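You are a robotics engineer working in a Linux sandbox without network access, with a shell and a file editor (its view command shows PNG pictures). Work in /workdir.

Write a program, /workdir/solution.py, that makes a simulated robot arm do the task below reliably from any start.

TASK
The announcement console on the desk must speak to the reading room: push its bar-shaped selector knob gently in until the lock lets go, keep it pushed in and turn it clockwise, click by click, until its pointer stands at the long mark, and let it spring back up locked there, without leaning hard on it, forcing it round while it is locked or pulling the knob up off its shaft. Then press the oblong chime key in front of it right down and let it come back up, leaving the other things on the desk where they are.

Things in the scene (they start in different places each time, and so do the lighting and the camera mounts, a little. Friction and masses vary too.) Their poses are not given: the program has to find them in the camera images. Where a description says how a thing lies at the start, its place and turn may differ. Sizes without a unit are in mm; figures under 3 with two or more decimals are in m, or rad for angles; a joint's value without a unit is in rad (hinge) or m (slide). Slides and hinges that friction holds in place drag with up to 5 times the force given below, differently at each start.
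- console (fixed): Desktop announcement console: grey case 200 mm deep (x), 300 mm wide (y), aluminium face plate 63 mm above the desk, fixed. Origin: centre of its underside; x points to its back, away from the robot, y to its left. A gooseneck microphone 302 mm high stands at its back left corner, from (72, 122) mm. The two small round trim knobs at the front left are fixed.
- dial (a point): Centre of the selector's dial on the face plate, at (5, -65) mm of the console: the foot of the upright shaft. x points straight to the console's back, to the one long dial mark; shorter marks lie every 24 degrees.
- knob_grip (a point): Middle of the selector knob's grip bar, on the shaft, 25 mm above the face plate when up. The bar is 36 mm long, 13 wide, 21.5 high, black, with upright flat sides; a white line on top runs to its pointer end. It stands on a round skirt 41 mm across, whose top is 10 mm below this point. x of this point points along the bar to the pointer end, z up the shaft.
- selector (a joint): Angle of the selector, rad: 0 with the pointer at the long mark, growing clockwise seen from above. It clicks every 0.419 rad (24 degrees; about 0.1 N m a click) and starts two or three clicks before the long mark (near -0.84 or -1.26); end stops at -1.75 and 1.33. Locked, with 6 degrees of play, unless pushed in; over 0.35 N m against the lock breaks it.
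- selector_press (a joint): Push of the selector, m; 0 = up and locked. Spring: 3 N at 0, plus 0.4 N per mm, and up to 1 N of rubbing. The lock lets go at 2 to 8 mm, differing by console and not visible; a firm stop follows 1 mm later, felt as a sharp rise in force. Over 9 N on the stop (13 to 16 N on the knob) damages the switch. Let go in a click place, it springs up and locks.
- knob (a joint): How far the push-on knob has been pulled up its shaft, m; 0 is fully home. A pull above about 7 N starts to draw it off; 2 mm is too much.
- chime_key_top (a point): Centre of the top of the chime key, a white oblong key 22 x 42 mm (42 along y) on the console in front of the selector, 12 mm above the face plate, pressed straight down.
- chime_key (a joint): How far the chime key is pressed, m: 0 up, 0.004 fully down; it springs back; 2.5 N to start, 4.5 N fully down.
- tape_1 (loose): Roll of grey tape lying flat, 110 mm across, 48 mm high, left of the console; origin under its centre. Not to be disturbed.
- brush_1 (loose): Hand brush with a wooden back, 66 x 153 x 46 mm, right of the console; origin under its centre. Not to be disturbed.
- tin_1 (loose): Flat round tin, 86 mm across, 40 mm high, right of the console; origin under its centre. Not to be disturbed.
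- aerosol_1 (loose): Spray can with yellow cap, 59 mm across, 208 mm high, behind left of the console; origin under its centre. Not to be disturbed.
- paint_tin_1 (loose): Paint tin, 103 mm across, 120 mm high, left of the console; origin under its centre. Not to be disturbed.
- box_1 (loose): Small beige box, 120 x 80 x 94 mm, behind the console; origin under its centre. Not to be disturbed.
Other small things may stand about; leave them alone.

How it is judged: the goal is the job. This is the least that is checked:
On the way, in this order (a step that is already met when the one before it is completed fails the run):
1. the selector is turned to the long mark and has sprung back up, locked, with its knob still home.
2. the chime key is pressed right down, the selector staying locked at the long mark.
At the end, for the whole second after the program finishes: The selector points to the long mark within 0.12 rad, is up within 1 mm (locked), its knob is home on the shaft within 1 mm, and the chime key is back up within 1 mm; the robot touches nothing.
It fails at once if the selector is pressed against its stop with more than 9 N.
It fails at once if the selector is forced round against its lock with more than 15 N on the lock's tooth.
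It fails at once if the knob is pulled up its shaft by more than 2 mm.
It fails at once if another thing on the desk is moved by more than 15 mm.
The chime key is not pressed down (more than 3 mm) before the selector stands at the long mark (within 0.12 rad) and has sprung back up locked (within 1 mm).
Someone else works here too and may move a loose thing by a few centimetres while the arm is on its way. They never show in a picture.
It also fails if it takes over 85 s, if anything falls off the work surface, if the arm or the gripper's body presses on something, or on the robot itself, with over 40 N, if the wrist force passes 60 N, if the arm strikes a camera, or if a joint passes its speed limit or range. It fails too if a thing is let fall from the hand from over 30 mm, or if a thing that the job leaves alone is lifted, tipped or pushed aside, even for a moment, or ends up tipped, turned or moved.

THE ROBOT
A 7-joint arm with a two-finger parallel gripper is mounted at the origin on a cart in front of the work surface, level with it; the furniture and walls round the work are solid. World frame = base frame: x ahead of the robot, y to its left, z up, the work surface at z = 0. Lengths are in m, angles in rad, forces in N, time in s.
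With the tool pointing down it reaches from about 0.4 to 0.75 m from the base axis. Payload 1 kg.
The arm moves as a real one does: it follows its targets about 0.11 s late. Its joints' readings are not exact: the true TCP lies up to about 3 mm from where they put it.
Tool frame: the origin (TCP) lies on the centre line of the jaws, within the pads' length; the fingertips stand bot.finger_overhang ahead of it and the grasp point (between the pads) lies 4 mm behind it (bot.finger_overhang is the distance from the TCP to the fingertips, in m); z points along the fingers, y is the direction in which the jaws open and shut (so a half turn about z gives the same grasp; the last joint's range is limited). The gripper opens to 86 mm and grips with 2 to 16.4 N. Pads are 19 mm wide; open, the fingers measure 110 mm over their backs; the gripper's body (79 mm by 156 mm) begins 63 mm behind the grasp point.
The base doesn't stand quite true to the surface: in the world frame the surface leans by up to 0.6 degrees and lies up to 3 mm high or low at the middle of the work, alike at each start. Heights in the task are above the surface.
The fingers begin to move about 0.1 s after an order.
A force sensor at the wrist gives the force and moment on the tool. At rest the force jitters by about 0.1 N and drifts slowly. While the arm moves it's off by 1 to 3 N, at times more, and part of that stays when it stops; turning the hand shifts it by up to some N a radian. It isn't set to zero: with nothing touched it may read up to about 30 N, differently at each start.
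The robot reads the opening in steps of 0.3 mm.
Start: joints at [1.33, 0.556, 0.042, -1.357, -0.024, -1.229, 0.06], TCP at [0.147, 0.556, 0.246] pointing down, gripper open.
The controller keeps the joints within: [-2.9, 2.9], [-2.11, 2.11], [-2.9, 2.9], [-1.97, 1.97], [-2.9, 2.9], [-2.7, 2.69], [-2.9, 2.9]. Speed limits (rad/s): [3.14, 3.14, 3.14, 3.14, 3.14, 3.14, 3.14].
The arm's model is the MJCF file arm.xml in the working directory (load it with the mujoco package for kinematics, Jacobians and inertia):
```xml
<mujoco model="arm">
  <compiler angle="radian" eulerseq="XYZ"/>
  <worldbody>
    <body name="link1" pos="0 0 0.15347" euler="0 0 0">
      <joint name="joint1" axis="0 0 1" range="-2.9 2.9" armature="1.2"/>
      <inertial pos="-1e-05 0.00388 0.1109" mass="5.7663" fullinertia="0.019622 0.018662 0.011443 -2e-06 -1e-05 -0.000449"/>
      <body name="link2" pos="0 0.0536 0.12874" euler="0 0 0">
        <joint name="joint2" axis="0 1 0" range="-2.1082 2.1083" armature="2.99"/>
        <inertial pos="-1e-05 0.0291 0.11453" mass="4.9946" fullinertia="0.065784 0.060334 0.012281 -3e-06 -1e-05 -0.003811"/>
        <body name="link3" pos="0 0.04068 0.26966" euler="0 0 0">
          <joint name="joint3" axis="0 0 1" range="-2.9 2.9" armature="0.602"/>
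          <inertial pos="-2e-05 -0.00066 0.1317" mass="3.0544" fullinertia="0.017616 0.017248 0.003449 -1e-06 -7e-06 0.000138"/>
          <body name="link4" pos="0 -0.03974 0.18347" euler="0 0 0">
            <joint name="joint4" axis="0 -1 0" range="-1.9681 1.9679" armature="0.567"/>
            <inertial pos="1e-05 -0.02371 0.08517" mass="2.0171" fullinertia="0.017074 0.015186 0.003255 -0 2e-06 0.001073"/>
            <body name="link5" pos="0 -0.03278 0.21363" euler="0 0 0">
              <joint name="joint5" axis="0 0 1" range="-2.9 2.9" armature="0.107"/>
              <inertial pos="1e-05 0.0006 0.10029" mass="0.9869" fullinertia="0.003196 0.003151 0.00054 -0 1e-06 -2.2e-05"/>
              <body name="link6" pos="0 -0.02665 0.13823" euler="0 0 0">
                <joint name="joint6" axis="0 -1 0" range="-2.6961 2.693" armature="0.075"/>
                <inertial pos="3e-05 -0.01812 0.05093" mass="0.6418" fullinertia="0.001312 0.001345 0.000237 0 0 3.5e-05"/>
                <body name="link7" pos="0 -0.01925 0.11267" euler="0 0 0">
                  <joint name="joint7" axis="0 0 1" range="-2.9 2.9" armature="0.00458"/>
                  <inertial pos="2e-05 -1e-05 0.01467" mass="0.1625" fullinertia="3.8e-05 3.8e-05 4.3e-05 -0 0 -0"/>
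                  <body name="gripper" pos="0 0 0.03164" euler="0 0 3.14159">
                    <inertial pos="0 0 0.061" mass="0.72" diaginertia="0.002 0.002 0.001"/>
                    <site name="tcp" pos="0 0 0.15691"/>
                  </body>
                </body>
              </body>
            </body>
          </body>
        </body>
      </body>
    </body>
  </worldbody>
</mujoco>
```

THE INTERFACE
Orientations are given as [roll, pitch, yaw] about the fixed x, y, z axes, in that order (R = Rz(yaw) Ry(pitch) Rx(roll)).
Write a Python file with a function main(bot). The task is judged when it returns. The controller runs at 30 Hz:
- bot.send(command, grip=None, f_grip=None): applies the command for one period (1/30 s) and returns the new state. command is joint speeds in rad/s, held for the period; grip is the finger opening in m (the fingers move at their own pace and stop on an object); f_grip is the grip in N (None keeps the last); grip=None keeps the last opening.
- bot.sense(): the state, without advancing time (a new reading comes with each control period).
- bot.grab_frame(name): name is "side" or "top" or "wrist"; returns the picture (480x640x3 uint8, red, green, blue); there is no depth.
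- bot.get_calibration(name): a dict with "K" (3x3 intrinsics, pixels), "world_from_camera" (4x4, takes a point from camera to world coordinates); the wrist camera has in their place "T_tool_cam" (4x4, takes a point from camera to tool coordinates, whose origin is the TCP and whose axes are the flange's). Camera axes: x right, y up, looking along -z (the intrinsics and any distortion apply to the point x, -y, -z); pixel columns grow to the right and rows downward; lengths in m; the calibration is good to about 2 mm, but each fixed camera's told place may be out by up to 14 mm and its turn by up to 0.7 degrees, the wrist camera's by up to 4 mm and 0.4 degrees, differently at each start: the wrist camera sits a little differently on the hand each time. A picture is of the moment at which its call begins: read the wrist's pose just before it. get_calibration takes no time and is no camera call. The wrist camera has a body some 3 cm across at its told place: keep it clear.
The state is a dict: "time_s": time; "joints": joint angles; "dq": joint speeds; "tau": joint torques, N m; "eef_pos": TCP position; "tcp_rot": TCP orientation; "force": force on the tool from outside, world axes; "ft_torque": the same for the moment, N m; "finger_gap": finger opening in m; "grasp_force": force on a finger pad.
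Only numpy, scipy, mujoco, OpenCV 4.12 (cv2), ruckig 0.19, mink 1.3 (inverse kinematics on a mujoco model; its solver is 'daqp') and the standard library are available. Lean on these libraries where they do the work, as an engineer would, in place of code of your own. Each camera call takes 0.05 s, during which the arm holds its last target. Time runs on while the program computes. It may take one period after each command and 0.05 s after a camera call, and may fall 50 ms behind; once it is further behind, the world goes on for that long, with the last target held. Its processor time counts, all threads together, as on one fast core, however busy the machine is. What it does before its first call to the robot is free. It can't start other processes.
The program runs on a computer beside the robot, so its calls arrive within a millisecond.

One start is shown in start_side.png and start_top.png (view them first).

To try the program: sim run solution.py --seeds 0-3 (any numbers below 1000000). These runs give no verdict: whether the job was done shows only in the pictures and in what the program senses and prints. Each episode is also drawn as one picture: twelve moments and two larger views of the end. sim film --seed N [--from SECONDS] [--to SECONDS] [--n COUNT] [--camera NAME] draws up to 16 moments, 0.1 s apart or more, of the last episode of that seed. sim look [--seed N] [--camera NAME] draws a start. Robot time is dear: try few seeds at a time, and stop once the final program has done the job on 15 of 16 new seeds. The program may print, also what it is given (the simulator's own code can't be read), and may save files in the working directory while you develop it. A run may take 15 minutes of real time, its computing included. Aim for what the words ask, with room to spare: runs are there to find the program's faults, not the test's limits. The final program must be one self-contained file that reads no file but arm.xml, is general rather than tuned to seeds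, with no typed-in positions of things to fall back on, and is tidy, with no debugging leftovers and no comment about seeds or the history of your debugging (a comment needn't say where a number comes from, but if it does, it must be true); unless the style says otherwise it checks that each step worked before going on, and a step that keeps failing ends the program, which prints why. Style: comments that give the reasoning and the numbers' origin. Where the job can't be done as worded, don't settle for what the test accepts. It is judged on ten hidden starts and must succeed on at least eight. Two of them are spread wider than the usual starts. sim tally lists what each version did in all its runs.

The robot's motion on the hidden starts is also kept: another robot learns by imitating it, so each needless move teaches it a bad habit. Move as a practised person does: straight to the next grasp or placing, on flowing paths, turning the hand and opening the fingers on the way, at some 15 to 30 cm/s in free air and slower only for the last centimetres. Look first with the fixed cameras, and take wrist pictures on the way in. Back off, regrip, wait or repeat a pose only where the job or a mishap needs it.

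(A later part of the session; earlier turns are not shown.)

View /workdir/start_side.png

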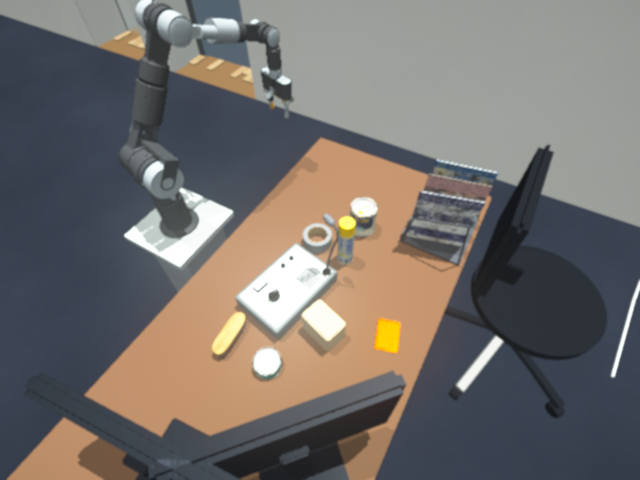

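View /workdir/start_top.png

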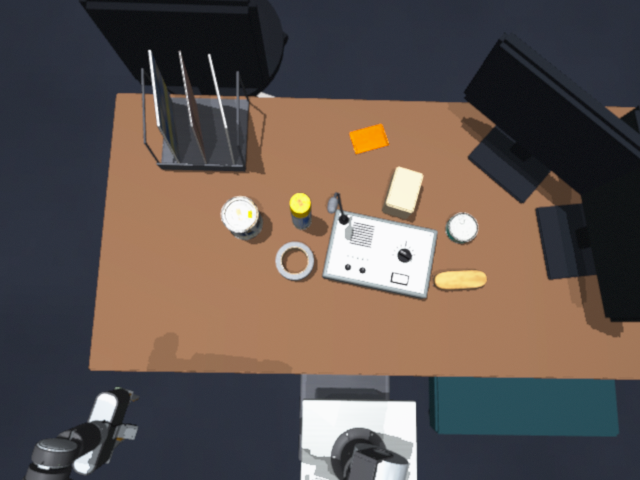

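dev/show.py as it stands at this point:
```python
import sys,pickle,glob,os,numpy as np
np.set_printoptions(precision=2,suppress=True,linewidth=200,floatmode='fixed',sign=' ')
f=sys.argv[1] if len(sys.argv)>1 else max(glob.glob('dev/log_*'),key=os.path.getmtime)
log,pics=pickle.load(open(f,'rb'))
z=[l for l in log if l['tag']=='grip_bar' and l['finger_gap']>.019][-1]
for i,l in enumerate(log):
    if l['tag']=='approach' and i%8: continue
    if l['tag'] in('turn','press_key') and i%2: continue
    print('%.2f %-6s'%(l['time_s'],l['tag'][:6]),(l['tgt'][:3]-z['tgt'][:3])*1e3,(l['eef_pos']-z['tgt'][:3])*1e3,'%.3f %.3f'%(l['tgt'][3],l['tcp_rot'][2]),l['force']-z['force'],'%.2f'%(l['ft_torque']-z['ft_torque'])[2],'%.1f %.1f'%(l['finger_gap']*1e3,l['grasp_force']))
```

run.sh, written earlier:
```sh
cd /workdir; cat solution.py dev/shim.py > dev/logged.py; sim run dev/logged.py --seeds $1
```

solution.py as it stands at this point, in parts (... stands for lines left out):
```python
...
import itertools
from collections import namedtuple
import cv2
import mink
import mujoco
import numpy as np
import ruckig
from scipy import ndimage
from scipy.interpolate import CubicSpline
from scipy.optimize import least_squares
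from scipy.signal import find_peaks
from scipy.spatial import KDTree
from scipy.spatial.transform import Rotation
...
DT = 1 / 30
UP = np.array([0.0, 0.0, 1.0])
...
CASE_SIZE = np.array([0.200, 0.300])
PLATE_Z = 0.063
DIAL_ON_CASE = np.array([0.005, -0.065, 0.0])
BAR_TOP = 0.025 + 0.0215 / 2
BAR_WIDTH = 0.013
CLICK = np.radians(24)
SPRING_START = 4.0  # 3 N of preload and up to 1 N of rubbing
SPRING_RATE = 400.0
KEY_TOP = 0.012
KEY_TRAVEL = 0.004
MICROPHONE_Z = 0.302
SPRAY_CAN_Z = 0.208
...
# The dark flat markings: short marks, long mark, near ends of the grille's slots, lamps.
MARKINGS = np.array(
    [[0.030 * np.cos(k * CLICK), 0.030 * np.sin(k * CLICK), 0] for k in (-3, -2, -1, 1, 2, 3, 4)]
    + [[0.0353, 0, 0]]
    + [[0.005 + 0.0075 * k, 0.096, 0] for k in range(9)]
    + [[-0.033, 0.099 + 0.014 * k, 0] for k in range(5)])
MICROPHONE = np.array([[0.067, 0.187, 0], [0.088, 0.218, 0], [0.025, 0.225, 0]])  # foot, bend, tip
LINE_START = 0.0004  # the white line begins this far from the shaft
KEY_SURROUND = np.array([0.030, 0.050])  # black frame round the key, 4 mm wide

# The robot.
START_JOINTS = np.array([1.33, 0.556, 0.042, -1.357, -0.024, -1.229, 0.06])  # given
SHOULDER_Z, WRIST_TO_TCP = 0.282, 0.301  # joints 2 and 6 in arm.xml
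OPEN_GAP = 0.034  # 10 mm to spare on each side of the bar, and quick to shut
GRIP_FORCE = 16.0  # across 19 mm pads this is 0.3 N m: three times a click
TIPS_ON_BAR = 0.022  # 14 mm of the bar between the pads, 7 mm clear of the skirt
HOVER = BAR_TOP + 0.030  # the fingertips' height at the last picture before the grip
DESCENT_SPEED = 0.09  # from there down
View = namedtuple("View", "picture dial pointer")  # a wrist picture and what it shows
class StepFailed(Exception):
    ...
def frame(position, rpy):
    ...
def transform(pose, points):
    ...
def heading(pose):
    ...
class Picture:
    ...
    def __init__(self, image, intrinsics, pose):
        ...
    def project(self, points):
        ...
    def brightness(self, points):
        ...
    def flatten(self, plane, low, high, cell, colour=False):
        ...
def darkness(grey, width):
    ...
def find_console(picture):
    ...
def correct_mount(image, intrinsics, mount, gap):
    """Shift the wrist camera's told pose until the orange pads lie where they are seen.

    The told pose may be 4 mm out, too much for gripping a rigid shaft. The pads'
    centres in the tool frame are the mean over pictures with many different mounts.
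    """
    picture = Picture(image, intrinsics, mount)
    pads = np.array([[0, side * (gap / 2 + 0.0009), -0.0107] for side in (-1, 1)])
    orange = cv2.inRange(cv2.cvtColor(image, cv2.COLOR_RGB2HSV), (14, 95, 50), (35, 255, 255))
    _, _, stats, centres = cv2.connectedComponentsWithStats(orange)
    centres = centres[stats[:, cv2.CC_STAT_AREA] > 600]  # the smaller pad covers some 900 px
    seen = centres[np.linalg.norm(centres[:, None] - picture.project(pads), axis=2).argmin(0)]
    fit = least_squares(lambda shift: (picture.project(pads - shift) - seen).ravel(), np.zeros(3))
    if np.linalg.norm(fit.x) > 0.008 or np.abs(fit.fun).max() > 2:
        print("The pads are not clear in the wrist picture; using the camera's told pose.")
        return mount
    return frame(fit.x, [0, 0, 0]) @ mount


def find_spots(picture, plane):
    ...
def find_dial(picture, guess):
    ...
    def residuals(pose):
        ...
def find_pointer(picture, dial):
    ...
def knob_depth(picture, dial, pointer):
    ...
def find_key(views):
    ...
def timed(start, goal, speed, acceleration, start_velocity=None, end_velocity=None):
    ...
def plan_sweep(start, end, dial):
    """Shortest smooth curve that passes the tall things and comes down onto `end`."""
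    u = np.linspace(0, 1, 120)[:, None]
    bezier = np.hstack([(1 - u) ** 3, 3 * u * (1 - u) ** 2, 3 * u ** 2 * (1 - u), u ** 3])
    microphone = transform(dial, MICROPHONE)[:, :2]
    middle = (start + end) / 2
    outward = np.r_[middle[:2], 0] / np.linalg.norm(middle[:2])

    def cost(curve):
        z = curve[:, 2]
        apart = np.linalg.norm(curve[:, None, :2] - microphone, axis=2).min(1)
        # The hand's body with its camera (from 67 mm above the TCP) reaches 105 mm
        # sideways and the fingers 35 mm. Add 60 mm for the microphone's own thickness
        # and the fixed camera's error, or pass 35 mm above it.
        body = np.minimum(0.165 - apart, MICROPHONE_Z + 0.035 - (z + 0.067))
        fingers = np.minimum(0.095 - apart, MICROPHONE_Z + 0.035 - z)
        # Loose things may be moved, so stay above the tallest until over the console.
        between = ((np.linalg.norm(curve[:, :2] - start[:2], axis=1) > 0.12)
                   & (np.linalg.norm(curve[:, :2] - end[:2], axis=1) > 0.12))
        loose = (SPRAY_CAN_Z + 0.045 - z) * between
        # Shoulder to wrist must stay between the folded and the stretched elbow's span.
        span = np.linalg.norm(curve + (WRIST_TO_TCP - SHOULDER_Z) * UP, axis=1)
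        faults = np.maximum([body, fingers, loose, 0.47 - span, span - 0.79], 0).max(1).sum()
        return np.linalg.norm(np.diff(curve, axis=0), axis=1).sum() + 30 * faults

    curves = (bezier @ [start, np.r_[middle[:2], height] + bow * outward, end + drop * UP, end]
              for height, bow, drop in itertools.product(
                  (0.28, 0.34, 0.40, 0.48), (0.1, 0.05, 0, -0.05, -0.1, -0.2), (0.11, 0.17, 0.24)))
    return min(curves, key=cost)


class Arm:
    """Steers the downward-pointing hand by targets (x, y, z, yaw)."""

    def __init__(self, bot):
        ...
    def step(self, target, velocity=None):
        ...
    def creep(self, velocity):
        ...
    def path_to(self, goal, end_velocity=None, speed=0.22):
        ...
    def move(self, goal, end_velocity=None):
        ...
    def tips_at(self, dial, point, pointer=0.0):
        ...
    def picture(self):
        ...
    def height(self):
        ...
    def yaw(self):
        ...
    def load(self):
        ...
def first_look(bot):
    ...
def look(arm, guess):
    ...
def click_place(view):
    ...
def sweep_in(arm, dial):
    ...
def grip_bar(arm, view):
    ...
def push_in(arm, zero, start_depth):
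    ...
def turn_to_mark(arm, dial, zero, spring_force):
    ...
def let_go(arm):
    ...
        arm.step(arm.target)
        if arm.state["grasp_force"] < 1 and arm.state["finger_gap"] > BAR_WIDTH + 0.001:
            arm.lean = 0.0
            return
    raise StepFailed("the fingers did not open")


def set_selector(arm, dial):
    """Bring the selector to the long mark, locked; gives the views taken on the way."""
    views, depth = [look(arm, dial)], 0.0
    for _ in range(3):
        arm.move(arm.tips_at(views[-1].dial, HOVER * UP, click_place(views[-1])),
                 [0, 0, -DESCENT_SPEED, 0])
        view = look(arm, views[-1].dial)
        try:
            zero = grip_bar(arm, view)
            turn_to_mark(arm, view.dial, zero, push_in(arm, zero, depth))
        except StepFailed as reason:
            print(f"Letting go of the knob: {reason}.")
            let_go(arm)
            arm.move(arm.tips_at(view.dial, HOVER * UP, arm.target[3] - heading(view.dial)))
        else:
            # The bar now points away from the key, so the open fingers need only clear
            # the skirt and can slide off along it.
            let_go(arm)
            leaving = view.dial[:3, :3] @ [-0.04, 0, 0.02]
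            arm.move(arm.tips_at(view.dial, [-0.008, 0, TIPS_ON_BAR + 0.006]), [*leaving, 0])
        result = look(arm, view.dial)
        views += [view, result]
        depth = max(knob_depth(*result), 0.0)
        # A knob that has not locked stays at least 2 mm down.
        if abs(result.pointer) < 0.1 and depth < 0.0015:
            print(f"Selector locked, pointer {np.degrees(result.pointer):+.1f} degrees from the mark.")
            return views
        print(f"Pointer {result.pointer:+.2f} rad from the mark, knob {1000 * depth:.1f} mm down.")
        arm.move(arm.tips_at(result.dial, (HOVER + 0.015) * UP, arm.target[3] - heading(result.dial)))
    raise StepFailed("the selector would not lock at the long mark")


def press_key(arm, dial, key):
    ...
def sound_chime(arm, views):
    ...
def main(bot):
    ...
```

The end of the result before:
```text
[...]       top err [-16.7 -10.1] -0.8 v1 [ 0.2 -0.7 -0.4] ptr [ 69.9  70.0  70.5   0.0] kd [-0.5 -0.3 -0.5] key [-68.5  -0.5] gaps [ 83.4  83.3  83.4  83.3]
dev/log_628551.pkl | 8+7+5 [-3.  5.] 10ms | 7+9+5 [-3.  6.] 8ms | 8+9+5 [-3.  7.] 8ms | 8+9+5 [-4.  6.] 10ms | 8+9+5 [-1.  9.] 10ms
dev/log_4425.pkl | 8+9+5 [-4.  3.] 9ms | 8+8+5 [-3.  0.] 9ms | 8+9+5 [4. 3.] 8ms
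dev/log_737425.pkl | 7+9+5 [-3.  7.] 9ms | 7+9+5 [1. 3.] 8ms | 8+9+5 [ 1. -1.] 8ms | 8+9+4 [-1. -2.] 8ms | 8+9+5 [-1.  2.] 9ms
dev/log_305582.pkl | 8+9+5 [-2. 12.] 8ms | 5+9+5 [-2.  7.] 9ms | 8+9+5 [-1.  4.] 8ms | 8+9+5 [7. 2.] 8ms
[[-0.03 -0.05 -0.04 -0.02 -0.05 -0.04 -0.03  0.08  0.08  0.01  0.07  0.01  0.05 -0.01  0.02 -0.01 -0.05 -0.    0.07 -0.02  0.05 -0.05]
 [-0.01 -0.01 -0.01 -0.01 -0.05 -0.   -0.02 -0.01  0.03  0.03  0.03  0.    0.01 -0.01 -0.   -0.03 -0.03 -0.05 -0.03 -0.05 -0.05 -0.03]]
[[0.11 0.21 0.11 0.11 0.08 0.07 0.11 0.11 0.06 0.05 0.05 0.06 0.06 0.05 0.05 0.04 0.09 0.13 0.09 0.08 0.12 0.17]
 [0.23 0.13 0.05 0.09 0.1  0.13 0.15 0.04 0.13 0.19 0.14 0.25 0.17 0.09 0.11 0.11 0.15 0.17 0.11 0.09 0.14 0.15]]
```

```bash
cd /workdir; sh dev/run.sh 40; python dev/sum.py 1; python dev/show.py | grep -E 'turn_t|let_go' | awk 'NR%3==0'| tr -s ' '
python - <<'E'
s=open('solution.py').read()
a='''The pads'
    centres in the tool frame are the mean over pictures with many different mounts.
'''
assert a in s
s=s.replace(a,'''The pads'
    apparent centres in the tool frame are the mean over many mounts, with x set so
    that the dial keeps its place when the hand turns above it.
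''').replace("[[0, side * (gap / 2 + 0.0009), -0.0107]","[[0.0012, side * (gap / 2 + 0.0009), -0.0107]")
open('solution.py','w').write(s)
E
for s in 40 14 13; do sh dev/run.sh $s; done; python dev/sum.py 3
```

```text
seed 40: ran (13.38 s)
  peaks (forces smoothed over 0.04 s; joint_speed as a share of its limit): {'wrist_N': 14.29, 'joint_speed': 0.28}
  printed:
    Selector locked, pointer +0.2 degrees from the mark.
    Chime key pressed 4.1 mm.
    dev/log_305582.pkl
seed 40 drawn, picture: /workdir/pics/film_9_40.png
1 run
305582 r 0.51 yaw -0.01 depth 6.2 spring 4.5 stop0 2.8 min 2.4 max 4.8 lat 4.7 Mz 0.04/0.09 dz -0.03 0.00 ecc [-1.5 -0.1] visbias [-1.6  0.2] gripoff [-0.2 -0.1]
      top err [-16.7 -10.2] -0.8 v1 [ 0.1 -0.7 -0.4] ptr [ 69.9  70.1   0.2] kd [-0.9 -0.7] key [-68.5  -0.5] gaps [ 83.4  83.3  83.3]
6.57 turn_t [ 0.00 0.00 -6.80] [ 0.05 -0.26 -5.95] 1.250 1.250 [-1.90 0.98 7.08] -0.00 13.0 16.0
6.67 turn_t [ 0.00 0.00 -6.80] [ 0.05 -0.26 -5.96] 1.236 1.247 [-2.07 0.86 7.27] 0.03 13.0 16.0
6.77 turn_t [ 0.00 0.00 -6.80] [ 0.03 -0.25 -5.95] 1.208 1.234 [-1.92 0.44 7.25] 0.08 13.0 16.0
6.87 turn_t [ 0.00 0.00 -6.80] [-0.00 -0.23 -5.96] 1.164 1.205 [-2.00 0.31 6.99] 0.06 13.0 16.0
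6.97 turn_t [ 0.00 0.00 -6.80] [-0.06 -0.22 -5.96] 1.106 1.162 [-3.20 1.08 7.22] 0.03 13.0 16.0
7.07 turn_t [ 0.00 0.00 -6.80] [-0.14 -0.19 -5.96] 1.033 1.104 [-2.09 1.06 7.82] 0.05 13.0 16.0
7.17 turn_t [ 0.00 0.00 -6.80] [-0.23 -0.15 -5.96] 0.953 1.032 [-3.94 0.67 7.89] 0.02 13.0 16.0
7.27 turn_t [ 0.00 0.00 -6.80] [-0.33 -0.08 -5.97] 0.873 0.954 [-3.77 2.09 8.24] -0.00 13.0 16.0
7.37 turn_t [ 0.00 0.00 -6.80] [-0.43 -0.02 -5.97] 0.793 0.874 [-2.58 1.97 8.27] 0.00 13.0 16.0
7.47 turn_t [ 0.00 0.00 -6.80] [-0.50 0.04 -5.97] 0.713 0.796 [-3.83 1.18 8.86] 0.07 13.0 16.0
7.57 turn_t [ 0.00 0.00 -6.80] [-0.59 0.13 -5.98] 0.633 0.716 [-2.49 1.99 8.64] 0.04 13.0 16.0
7.67 turn_t [ 0.00 0.00 -6.80] [-0.66 0.21 -5.98] 0.553 0.636 [-2.61 2.39 8.76] 0.01 13.0 16.0
7.77 turn_t [ 0.00 0.00 -6.80] [-0.73 0.30 -5.98] 0.473 0.555 [-3.25 3.01 9.06] 0.01 13.0 16.0
7.87 turn_t [ 0.00 0.00 -6.80] [-0.80 0.41 -5.98] 0.393 0.475 [-3.43 2.62 8.90] -0.00 13.0 16.0
7.97 turn_t [ 0.00 0.00 -6.80] [-0.86 0.50 -5.98] 0.313 0.397 [-2.96 2.46 9.45] 0.10 13.0 16.0
8.07 turn_t [ 0.00 0.00 -6.80] [-0.92 0.61 -5.97] 0.233 0.317 [-2.99 2.35 8.94] 0.05 13.0 16.0
8.17 turn_t [ 0.00 0.00 -6.80] [-0.96 0.73 -5.97] 0.158 0.237 [-2.69 2.76 7.76] 0.05 13.0 16.0
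8.27 turn_t [ 0.00 0.00 -6.80] [-1.00 0.83 -5.97] 0.096 0.163 [-2.18 3.05 8.05] 0.03 13.0 16.0
8.37 turn_t [ 0.00 0.00 -6.80] [-1.02 0.92 -5.96] 0.048 0.101 [-2.03 2.76 8.32] 0.02 13.0 16.0
8.47 turn_t [ 0.00 0.00 -6.80] [-1.03 1.00 -5.96] 0.016 0.054 [-1.89 3.79 7.65] 0.02 13.0 16.0
8.57 turn_t [ 0.00 0.00 -6.80] [-1.03 1.04 -5.96] -0.001 0.021 [-2.12 3.60 7.60] -0.00 13.0 16.0
8.67 turn_t [ 0.00 0.00 -6.80] [-1.04 1.06 -5.96] -0.005 0.004 [-1.96 3.20 7.82] 0.00 13.0 16.0
8.77 let_go [ 0.00 0.00 -6.80] [-1.04 1.07 -5.96] -0.005 -0.003 [-1.66 3.54 7.83] 0.02 13.0 16.0
8.87 let_go [ 0.00 0.00 -6.80] [-0.92 0.70 -6.54] -0.005 -0.002 [ 0.93 0.17 -0.40] 0.04 15.1 0.0
seed 40: ran (13.35 s)
  peaks (forces smoothed over 0.04 s; joint_speed as a share of its limit): {'wrist_N': 13.76, 'joint_speed': 0.28}
  printed:
    Selector locked, pointer +0.1 degrees from the mark.
    Chime key pressed 4.2 mm.
    dev/log_305582.pkl
seed 40 drawn, picture: /workdir/pics/film_10_40.png
1 run
seed 14: ran (12.85 s)
  peaks (forces smoothed over 0.04 s; joint_speed as a share of its limit): {'wrist_N': 11.65, 'joint_speed': 0.31}
  printed:
    Selector locked, pointer -0.0 degrees from the mark.
    Chime key pressed 4.2 mm.
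    dev/log_4425.pkl
seed 14 drawn, picture: /workdir/pics/film_11_14.png
1 run
seed 13: ran (11.88 s)
  peaks (forces smoothed over 0.04 s; joint_speed as a share of its limit): {'wrist_N': 12.8, 'joint_speed': 0.27}
  printed:
    Selector locked, pointer +0.1 degrees from the mark.
    Chime key pressed 4.3 mm.
    dev/log_628551.pkl
seed 13 drawn, picture: /workdir/pics/film_12_13.png
1 run
305582 r 0.51 yaw -0.01 depth 6.2 spring 4.6 stop0 2.4 min 2.0 max 3.3 lat 3.6 Mz 0.05/0.09 dz -0.02 0.00 ecc [-0.3 -0.1] visbias [-0.5  0.2] gripoff [-0.2 -0.1]
      top err [-17.9 -10.2] -0.8 v1 [ 0.3 -0.7 -0.4] ptr [ 70.0  70.0   0.1] kd [-0.7 -0.5] key [-68.5  -0.5] gaps [ 83.4  83.3  83.4]
4425 r 0.58 yaw 0.63 depth 4.0 spring 3.8 stop0 2.5 min 1.6 max 3.0 lat 2.8 Mz 0.05/0.23 dz -0.01 0.00 ecc [ 0.2 -0.0] visbias [ 0.4  0.4] gripoff [-0.0 -0.6]
      top err [  1.1  16.5] 0.1 v1 [-0.0 -0.2 -0.5] ptr [69.9 69.4 -0.0] kd [-0.7  0.2] key [-68.5  -0.5] gaps [ 83.3  83.3  83.4]
628551 r 0.54 yaw 0.21 depth 5.3 spring 4.5 stop0 2.2 min 1.3 max 2.9 lat 3.0 Mz 0.03/0.42 dz -0.01 0.01 ecc [ 0.7 -0.1] visbias [-0.0 -0.2] gripoff [ 0.3  0.2]
      top err [ 12.5  10.5] -0.7 v1 [ 0.9  0.2  0.4] ptr [ 48.1  47.9   0.1] kd [-0.4 -0.2] key [-67.5   0.5] gaps [ 83.3  83.4  83.4]
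```

```bash
cd /workdir; sed -i 's/^LINE_START = 0.0004/LINE_START = 0.0002/' solution.py; cat > dev/pl.py <<'E'
import sys; sys.path.insert(0,'.')
from solution import *
for x,y in ((.44,0),(.42,.2),(.45,-.2),(.6,.25),(.6,-.25),(.72,.2),(.77,0),(.72,-.2)):
  o=[]
  for yaw in (-.8,0,.5,.8):
    D=frame([x,y,.063],[0,0,yaw]); c=plan_sweep(np.array([.147,.556,.246]),D[:3,3]+(HOVER+.008)*UP,D)
    ap=np.linalg.norm(c[:,None,:2]-transform(D,MICROPHONE)[:,:2],axis=2).min(1); z=c[:,2]
    cl=min(np.maximum(ap-.12,z+.067-.302).min(),np.maximum(ap-.05,z-.31).min()); sp=np.linalg.norm(c+.019*UP,axis=1)
    o.append('clr %3.0f span %.2f-%.2f zmax %.2f'%(cl*1e3,sp.min(),sp.max(),z.max()))
  print(x,y,*o,sep=' | ')
E
python dev/pl.py; awk 'length>100' solution.py; sim film --seed 14 --camera side --n 12
```

View /workdir/pics/film_11_14.png

```text
0.44 | 0 | clr  79 span 0.47-0.63 zmax 0.27 | clr  43 span 0.47-0.63 zmax 0.31 | clr  46 span 0.47-0.63 zmax 0.34 | clr  43 span 0.47-0.63 zmax 0.38
0.42 | 0.2 | clr  79 span 0.49-0.63 zmax 0.28 | clr  56 span 0.49-0.63 zmax 0.28 | clr  42 span 0.49-0.63 zmax 0.32 | clr  39 span 0.49-0.63 zmax 0.38
0.45 | -0.2 | clr  76 span 0.48-0.63 zmax 0.30 | clr  41 span 0.48-0.63 zmax 0.34 | clr  37 span 0.47-0.63 zmax 0.38 | clr  24 span 0.47-0.63 zmax 0.38
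0.6 | 0.25 | clr  79 span 0.62-0.67 zmax 0.28 | clr  72 span 0.62-0.67 zmax 0.28 | clr  44 span 0.60-0.67 zmax 0.31 | clr  42 span 0.59-0.68 zmax 0.32
0.6 | -0.25 | clr  79 span 0.51-0.67 zmax 0.30 | clr  47 span 0.48-0.67 zmax 0.32 | clr  35 span 0.50-0.67 zmax 0.38 | clr  21 span 0.50-0.67 zmax 0.38
0.72 | 0.2 | clr  79 span 0.62-0.77 zmax 0.27 | clr  74 span 0.62-0.77 zmax 0.27 | clr  43 span 0.60-0.77 zmax 0.30 | clr  43 span 0.57-0.77 zmax 0.32
0.77 | 0 | clr  79 span 0.60-0.79 zmax 0.30 | clr  64 span 0.60-0.79 zmax 0.30 | clr  41 span 0.52-0.79 zmax 0.29 | clr  37 span 0.57-0.79 zmax 0.38
0.72 | -0.2 | clr  79 span 0.55-0.77 zmax 0.30 | clr  48 span 0.53-0.77 zmax 0.30 | clr  37 span 0.53-0.77 zmax 0.38 | clr  21 span 0.53-0.77 zmax 0.38
            print(f"Selector locked, pointer {np.degrees(result.pointer):+.1f} degrees from the mark.")
        arm.move(arm.tips_at(result.dial, (HOVER + 0.015) * UP, arm.target[3] - heading(result.dial)))
picture: /workdir/pics/part_0_14.png
```

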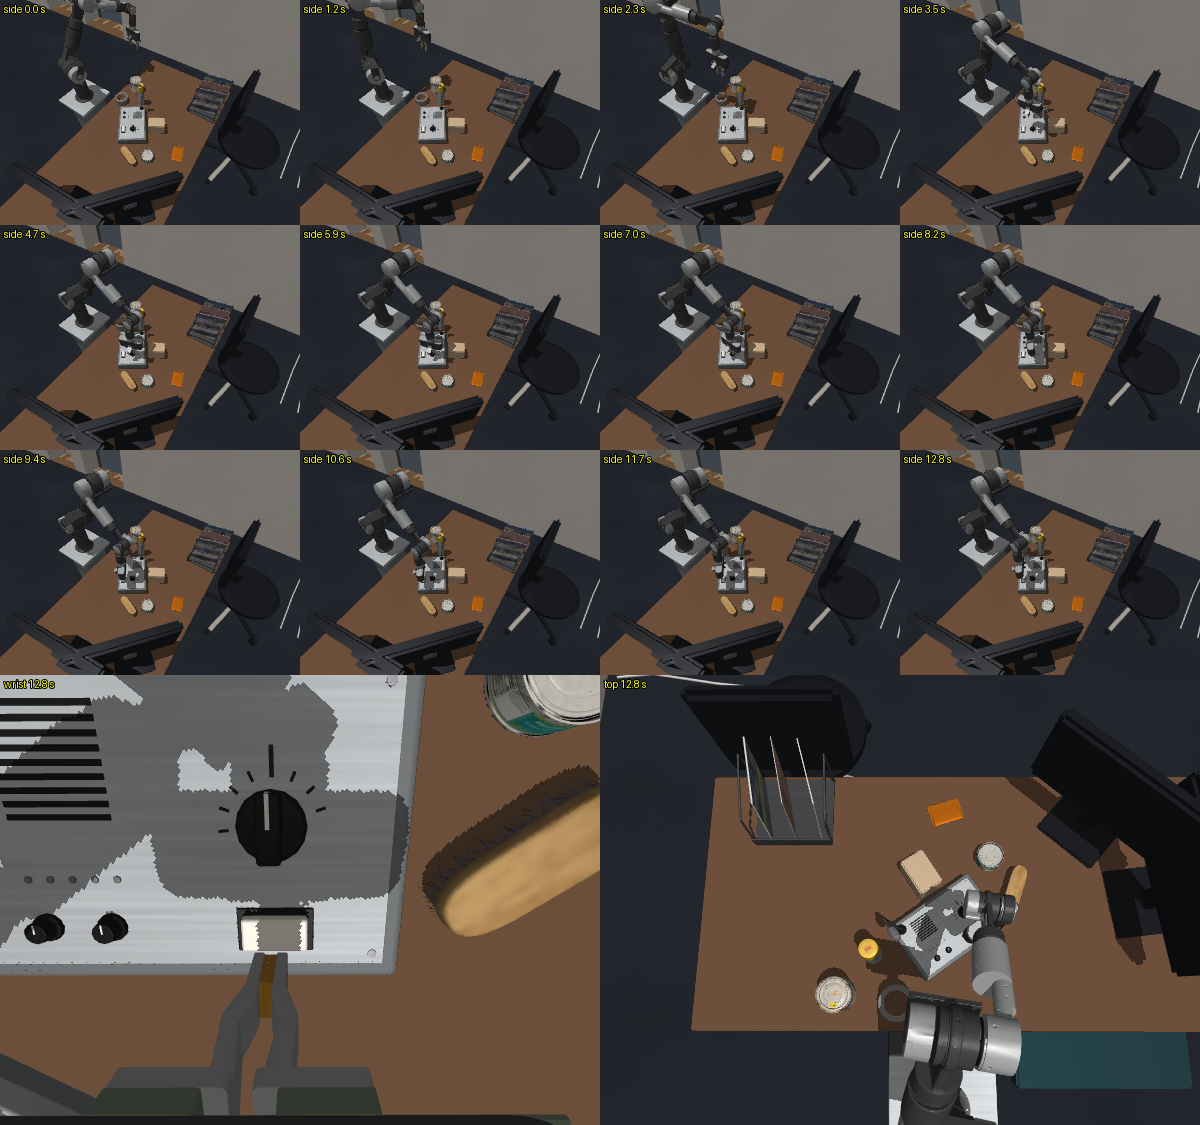

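```bash
cd /workdir; python - <<'E'
s=open('solution.py').read()
def rep(a,b):
    global s
    assert s.count(a)==1,a; s=s.replace(a,b)
rep('''    curves = (bezier @ [start, np.r_[middle[:2], height] + bow * outward, end + drop * UP, end]
              for height, bow, drop in itertools.product(
                  (0.28, 0.34, 0.40, 0.48), (0.1, 0.05, 0, -0.05, -0.1, -0.2), (0.11, 0.17, 0.24)))
''','''    # The candidates range from flat and straight to high or bowed round the microphone.
    shapes = itertools.product((0.28, 0.34, 0.40, 0.48, 0.55), (0.1, 0.05, 0, -0.05, -0.1, -0.2),
                               (0.11, 0.17, 0.24, 0.31))
    curves = (bezier @ [start, np.r_[middle[:2], height] + bow * outward, end + drop * UP, end]
              for height, bow, drop in shapes)
''')
rep('''f"Selector locked, pointer {np.degrees(result.pointer):+.1f} degrees from the mark."''','''f"Selector locked, pointer {result.pointer:+.3f} rad from the mark."''')
rep('''        arm.move(arm.tips_at(result.dial, (HOVER + 0.015) * UP, arm.target[3] - heading(result.dial)))
''','''        rise_over_knob(arm, result.dial, HOVER + 0.015)  # with a run-up for the descent
''')
rep('''arm.move(arm.tips_at(view.dial, HOVER * UP, arm.target[3] - heading(view.dial)))''','''rise_over_knob(arm, view.dial, HOVER)''')
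rep('''def set_selector''','''def rise_over_knob(arm, dial, height):
    """Go up without turning, since the bar may still be between the fingers."""
    arm.move(arm.tips_at(dial, height * UP, arm.target[3] - heading(dial)))


def set_selector''')
open('solution.py','w').write(s)
E
sh dev/run.sh 101-108 | grep -v -e picture -e printed; python dev/sum.py 8
```

View /workdir/dev/m.png

```text
seed 101: ran (12.48 s)
  peaks (forces smoothed over 0.04 s; joint_speed as a share of its limit): {'wrist_N': 14.3, 'joint_speed': 0.27}
    Selector locked, pointer -0.003 rad from the mark.
    Chime key pressed 4.2 mm.
    dev/log_743449.pkl
seed 102: ran (11.85 s)
  peaks (forces smoothed over 0.04 s; joint_speed as a share of its limit): {'wrist_N': 13.59, 'joint_speed': 0.28}
    Selector locked, pointer +0.005 rad from the mark.
    Chime key pressed 4.3 mm.
    dev/log_575034.pkl
seed 103: ran (11.62 s)
  peaks (forces smoothed over 0.04 s; joint_speed as a share of its limit): {'wrist_N': 10.68, 'joint_speed': 0.28}
    Selector locked, pointer +0.003 rad from the mark.
    Chime key pressed 4.4 mm.
    dev/log_42990.pkl
seed 104: ran (12.98 s)
  peaks (forces smoothed over 0.04 s; joint_speed as a share of its limit): {'wrist_N': 14.18, 'joint_speed': 0.27}
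    Selector locked, pointer +0.002 rad from the mark.
    Chime key pressed 4.2 mm.
    dev/log_189852.pkl
seed 105: ran (12.08 s)
  peaks (forces smoothed over 0.04 s; joint_speed as a share of its limit): {'wrist_N': 12.55, 'joint_speed': 0.28}
    Selector locked, pointer -0.003 rad from the mark.
    Chime key pressed 4.2 mm.
    dev/log_575293.pkl
seed 106: ran (13.95 s)
  peaks (forces smoothed over 0.04 s; joint_speed as a share of its limit): {'wrist_N': 9.83, 'joint_speed': 0.28}
    Selector locked, pointer +0.004 rad from the mark.
    Chime key pressed 4.2 mm.
    dev/log_931023.pkl
seed 107: ran (13.25 s)
  peaks (forces smoothed over 0.04 s; joint_speed as a share of its limit): {'wrist_N': 12.51, 'joint_speed': 0.27}
    Selector locked, pointer -0.001 rad from the mark.
    Chime key pressed 4.1 mm.
    dev/log_842549.pkl
seed 108: ran (13.55 s)
  peaks (forces smoothed over 0.04 s; joint_speed as a share of its limit): {'wrist_N': 11.91, 'joint_speed': 0.28}
    Selector locked, pointer -0.001 rad from the mark.
    Chime key pressed 4.2 mm.
    dev/log_598189.pkl
8 run
42990 r 0.60 yaw 0.05 depth 3.2 spring 3.7 stop0 2.2 min 1.5 max 2.9 lat 2.8 Mz 0.03/0.13 dz -0.01 0.00 ecc [-0.1 -0.0] visbias [-0.5  0.2] gripoff [ 0.1 -0.1]
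      top err [  0.7  26.3] -0.4 v1 [ 0.7 -0.5  0.5] ptr [ 47.3  47.2   0.2] kd [ 0.4  0.2] key [-67.5  -0.5] gaps [ 83.4  83.4  83.3]
743449 r 0.56 yaw -0.26 depth 5.1 spring 4.2 stop0 2.4 min 1.5 max 2.7 lat 3.3 Mz 0.02/0.97 dz -0.01 0.00 ecc [ 0.2  0.0] visbias [-0.2  0.2] gripoff [ 0.3  0.0]
      top err [ 0.1 -1.0] -0.7 v1 [ 0.8 -0.2  0.1] ptr [72.2 71.4 -0.2] kd [ 0.2  0.0] key [-67.5  -0.5] gaps [ 83.3  83.3  83.3]
575034 r 0.50 yaw -0.14 depth 4.8 spring 4.4 stop0 3.3 min 2.3 max 4.0 lat 4.7 Mz 0.07/0.09 dz -0.02 0.00 ecc [-0.0 -0.1] visbias [-0.4  0.0] gripoff [ 0.0  0.2]
      top err [ 15.7  10.5] -0.4 v1 [ 1.3 -0.3  0.4] ptr [ 48.3  47.8   0.3] kd [ 0.0  0.0] key [-67.5  -0.5] gaps [ 83.3  83.3  83.4]
189852 r 0.51 yaw 0.08 depth 6.3 spring 4.8 stop0 2.4 min 1.3 max 2.5 lat 2.9 Mz 0.03/0.19 dz -0.01 0.00 ecc [ 0.5 -0.0] visbias [-0.0 -0.0] gripoff [ 0.2 -0.1]
      top err [-11.7   8.7] -0.4 v1 [ 0.5 -0.2 -0.6] ptr [ 47.0  46.7   0.1] kd [ 0.4  0.2] key [-67.5  -0.5] gaps [ 83.3  83.3  83.4]
842549 r 0.62 yaw 0.28 depth 6.6 spring 4.7 stop0 2.0 min 1.1 max 2.4 lat 2.3 Mz 0.04/0.35 dz -0.01 0.01 ecc [ 0.4  0.0] visbias [ 0.4  0.3] gripoff [ 0.1 -0.4]
      top err [ -2.9 -12.4] -0.6 v1 [ 0.3  0.8 -0.2] ptr [70.6 70.7 -0.0] kd [ 0.0  0.0] key [-67.5  -0.5] gaps [ 83.4  83.3  83.3]
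931023 r 0.68 yaw -0.09 depth 7.1 spring 5.4 stop0 2.0 min 0.4 max 2.6 lat 1.7 Mz 0.05/0.16 dz -0.01 0.00 ecc [ 0.3  0.1] visbias [ 0.3  0.4] gripoff [ 0.0 -0.4]
      top err [-7.0 -7.5] -0.8 v1 [-0.0 -0.1 -0.3] ptr [ 70.6  70.0   0.2] kd [ 0.4  0.3] key [-67.5  -0.5] gaps [ 83.3  83.4  83.3]
598189 r 0.58 yaw -0.03 depth 7.6 spring 5.2 stop0 2.2 min 1.3 max 3.3 lat 2.7 Mz 0.04/0.12 dz -0.01 0.00 ecc [ 0.4 -0.0] visbias [ 0.0  0.2] gripoff [ 0.3 -0.2]
      top err [ 0.4 -8.5] 0.0 v1 [ 0.4 -0.3 -0.3] ptr [71.5 70.9 -0.1] kd [ 0.2  0.2] key [-67.5  -0.5] gaps [ 83.3  83.4  83.3]
575293 r 0.50 yaw 0.02 depth 3.9 spring 3.8 stop0 2.9 min 2.5 max 3.8 lat 1.7 Mz 0.04/0.34 dz -0.01 0.00 ecc [-0.0 -0.1] visbias [-0.1  0.4] gripoff [-0.0 -0.1]
      top err [ 13.2  21.1] -1.1 v1 [ 1.8 -0.4  0.2] ptr [71.1 70.7 -0.2] kd [-0.5  0.0] key [-67.5  -0.5] gaps [ 83.3  83.3  83.3]
```

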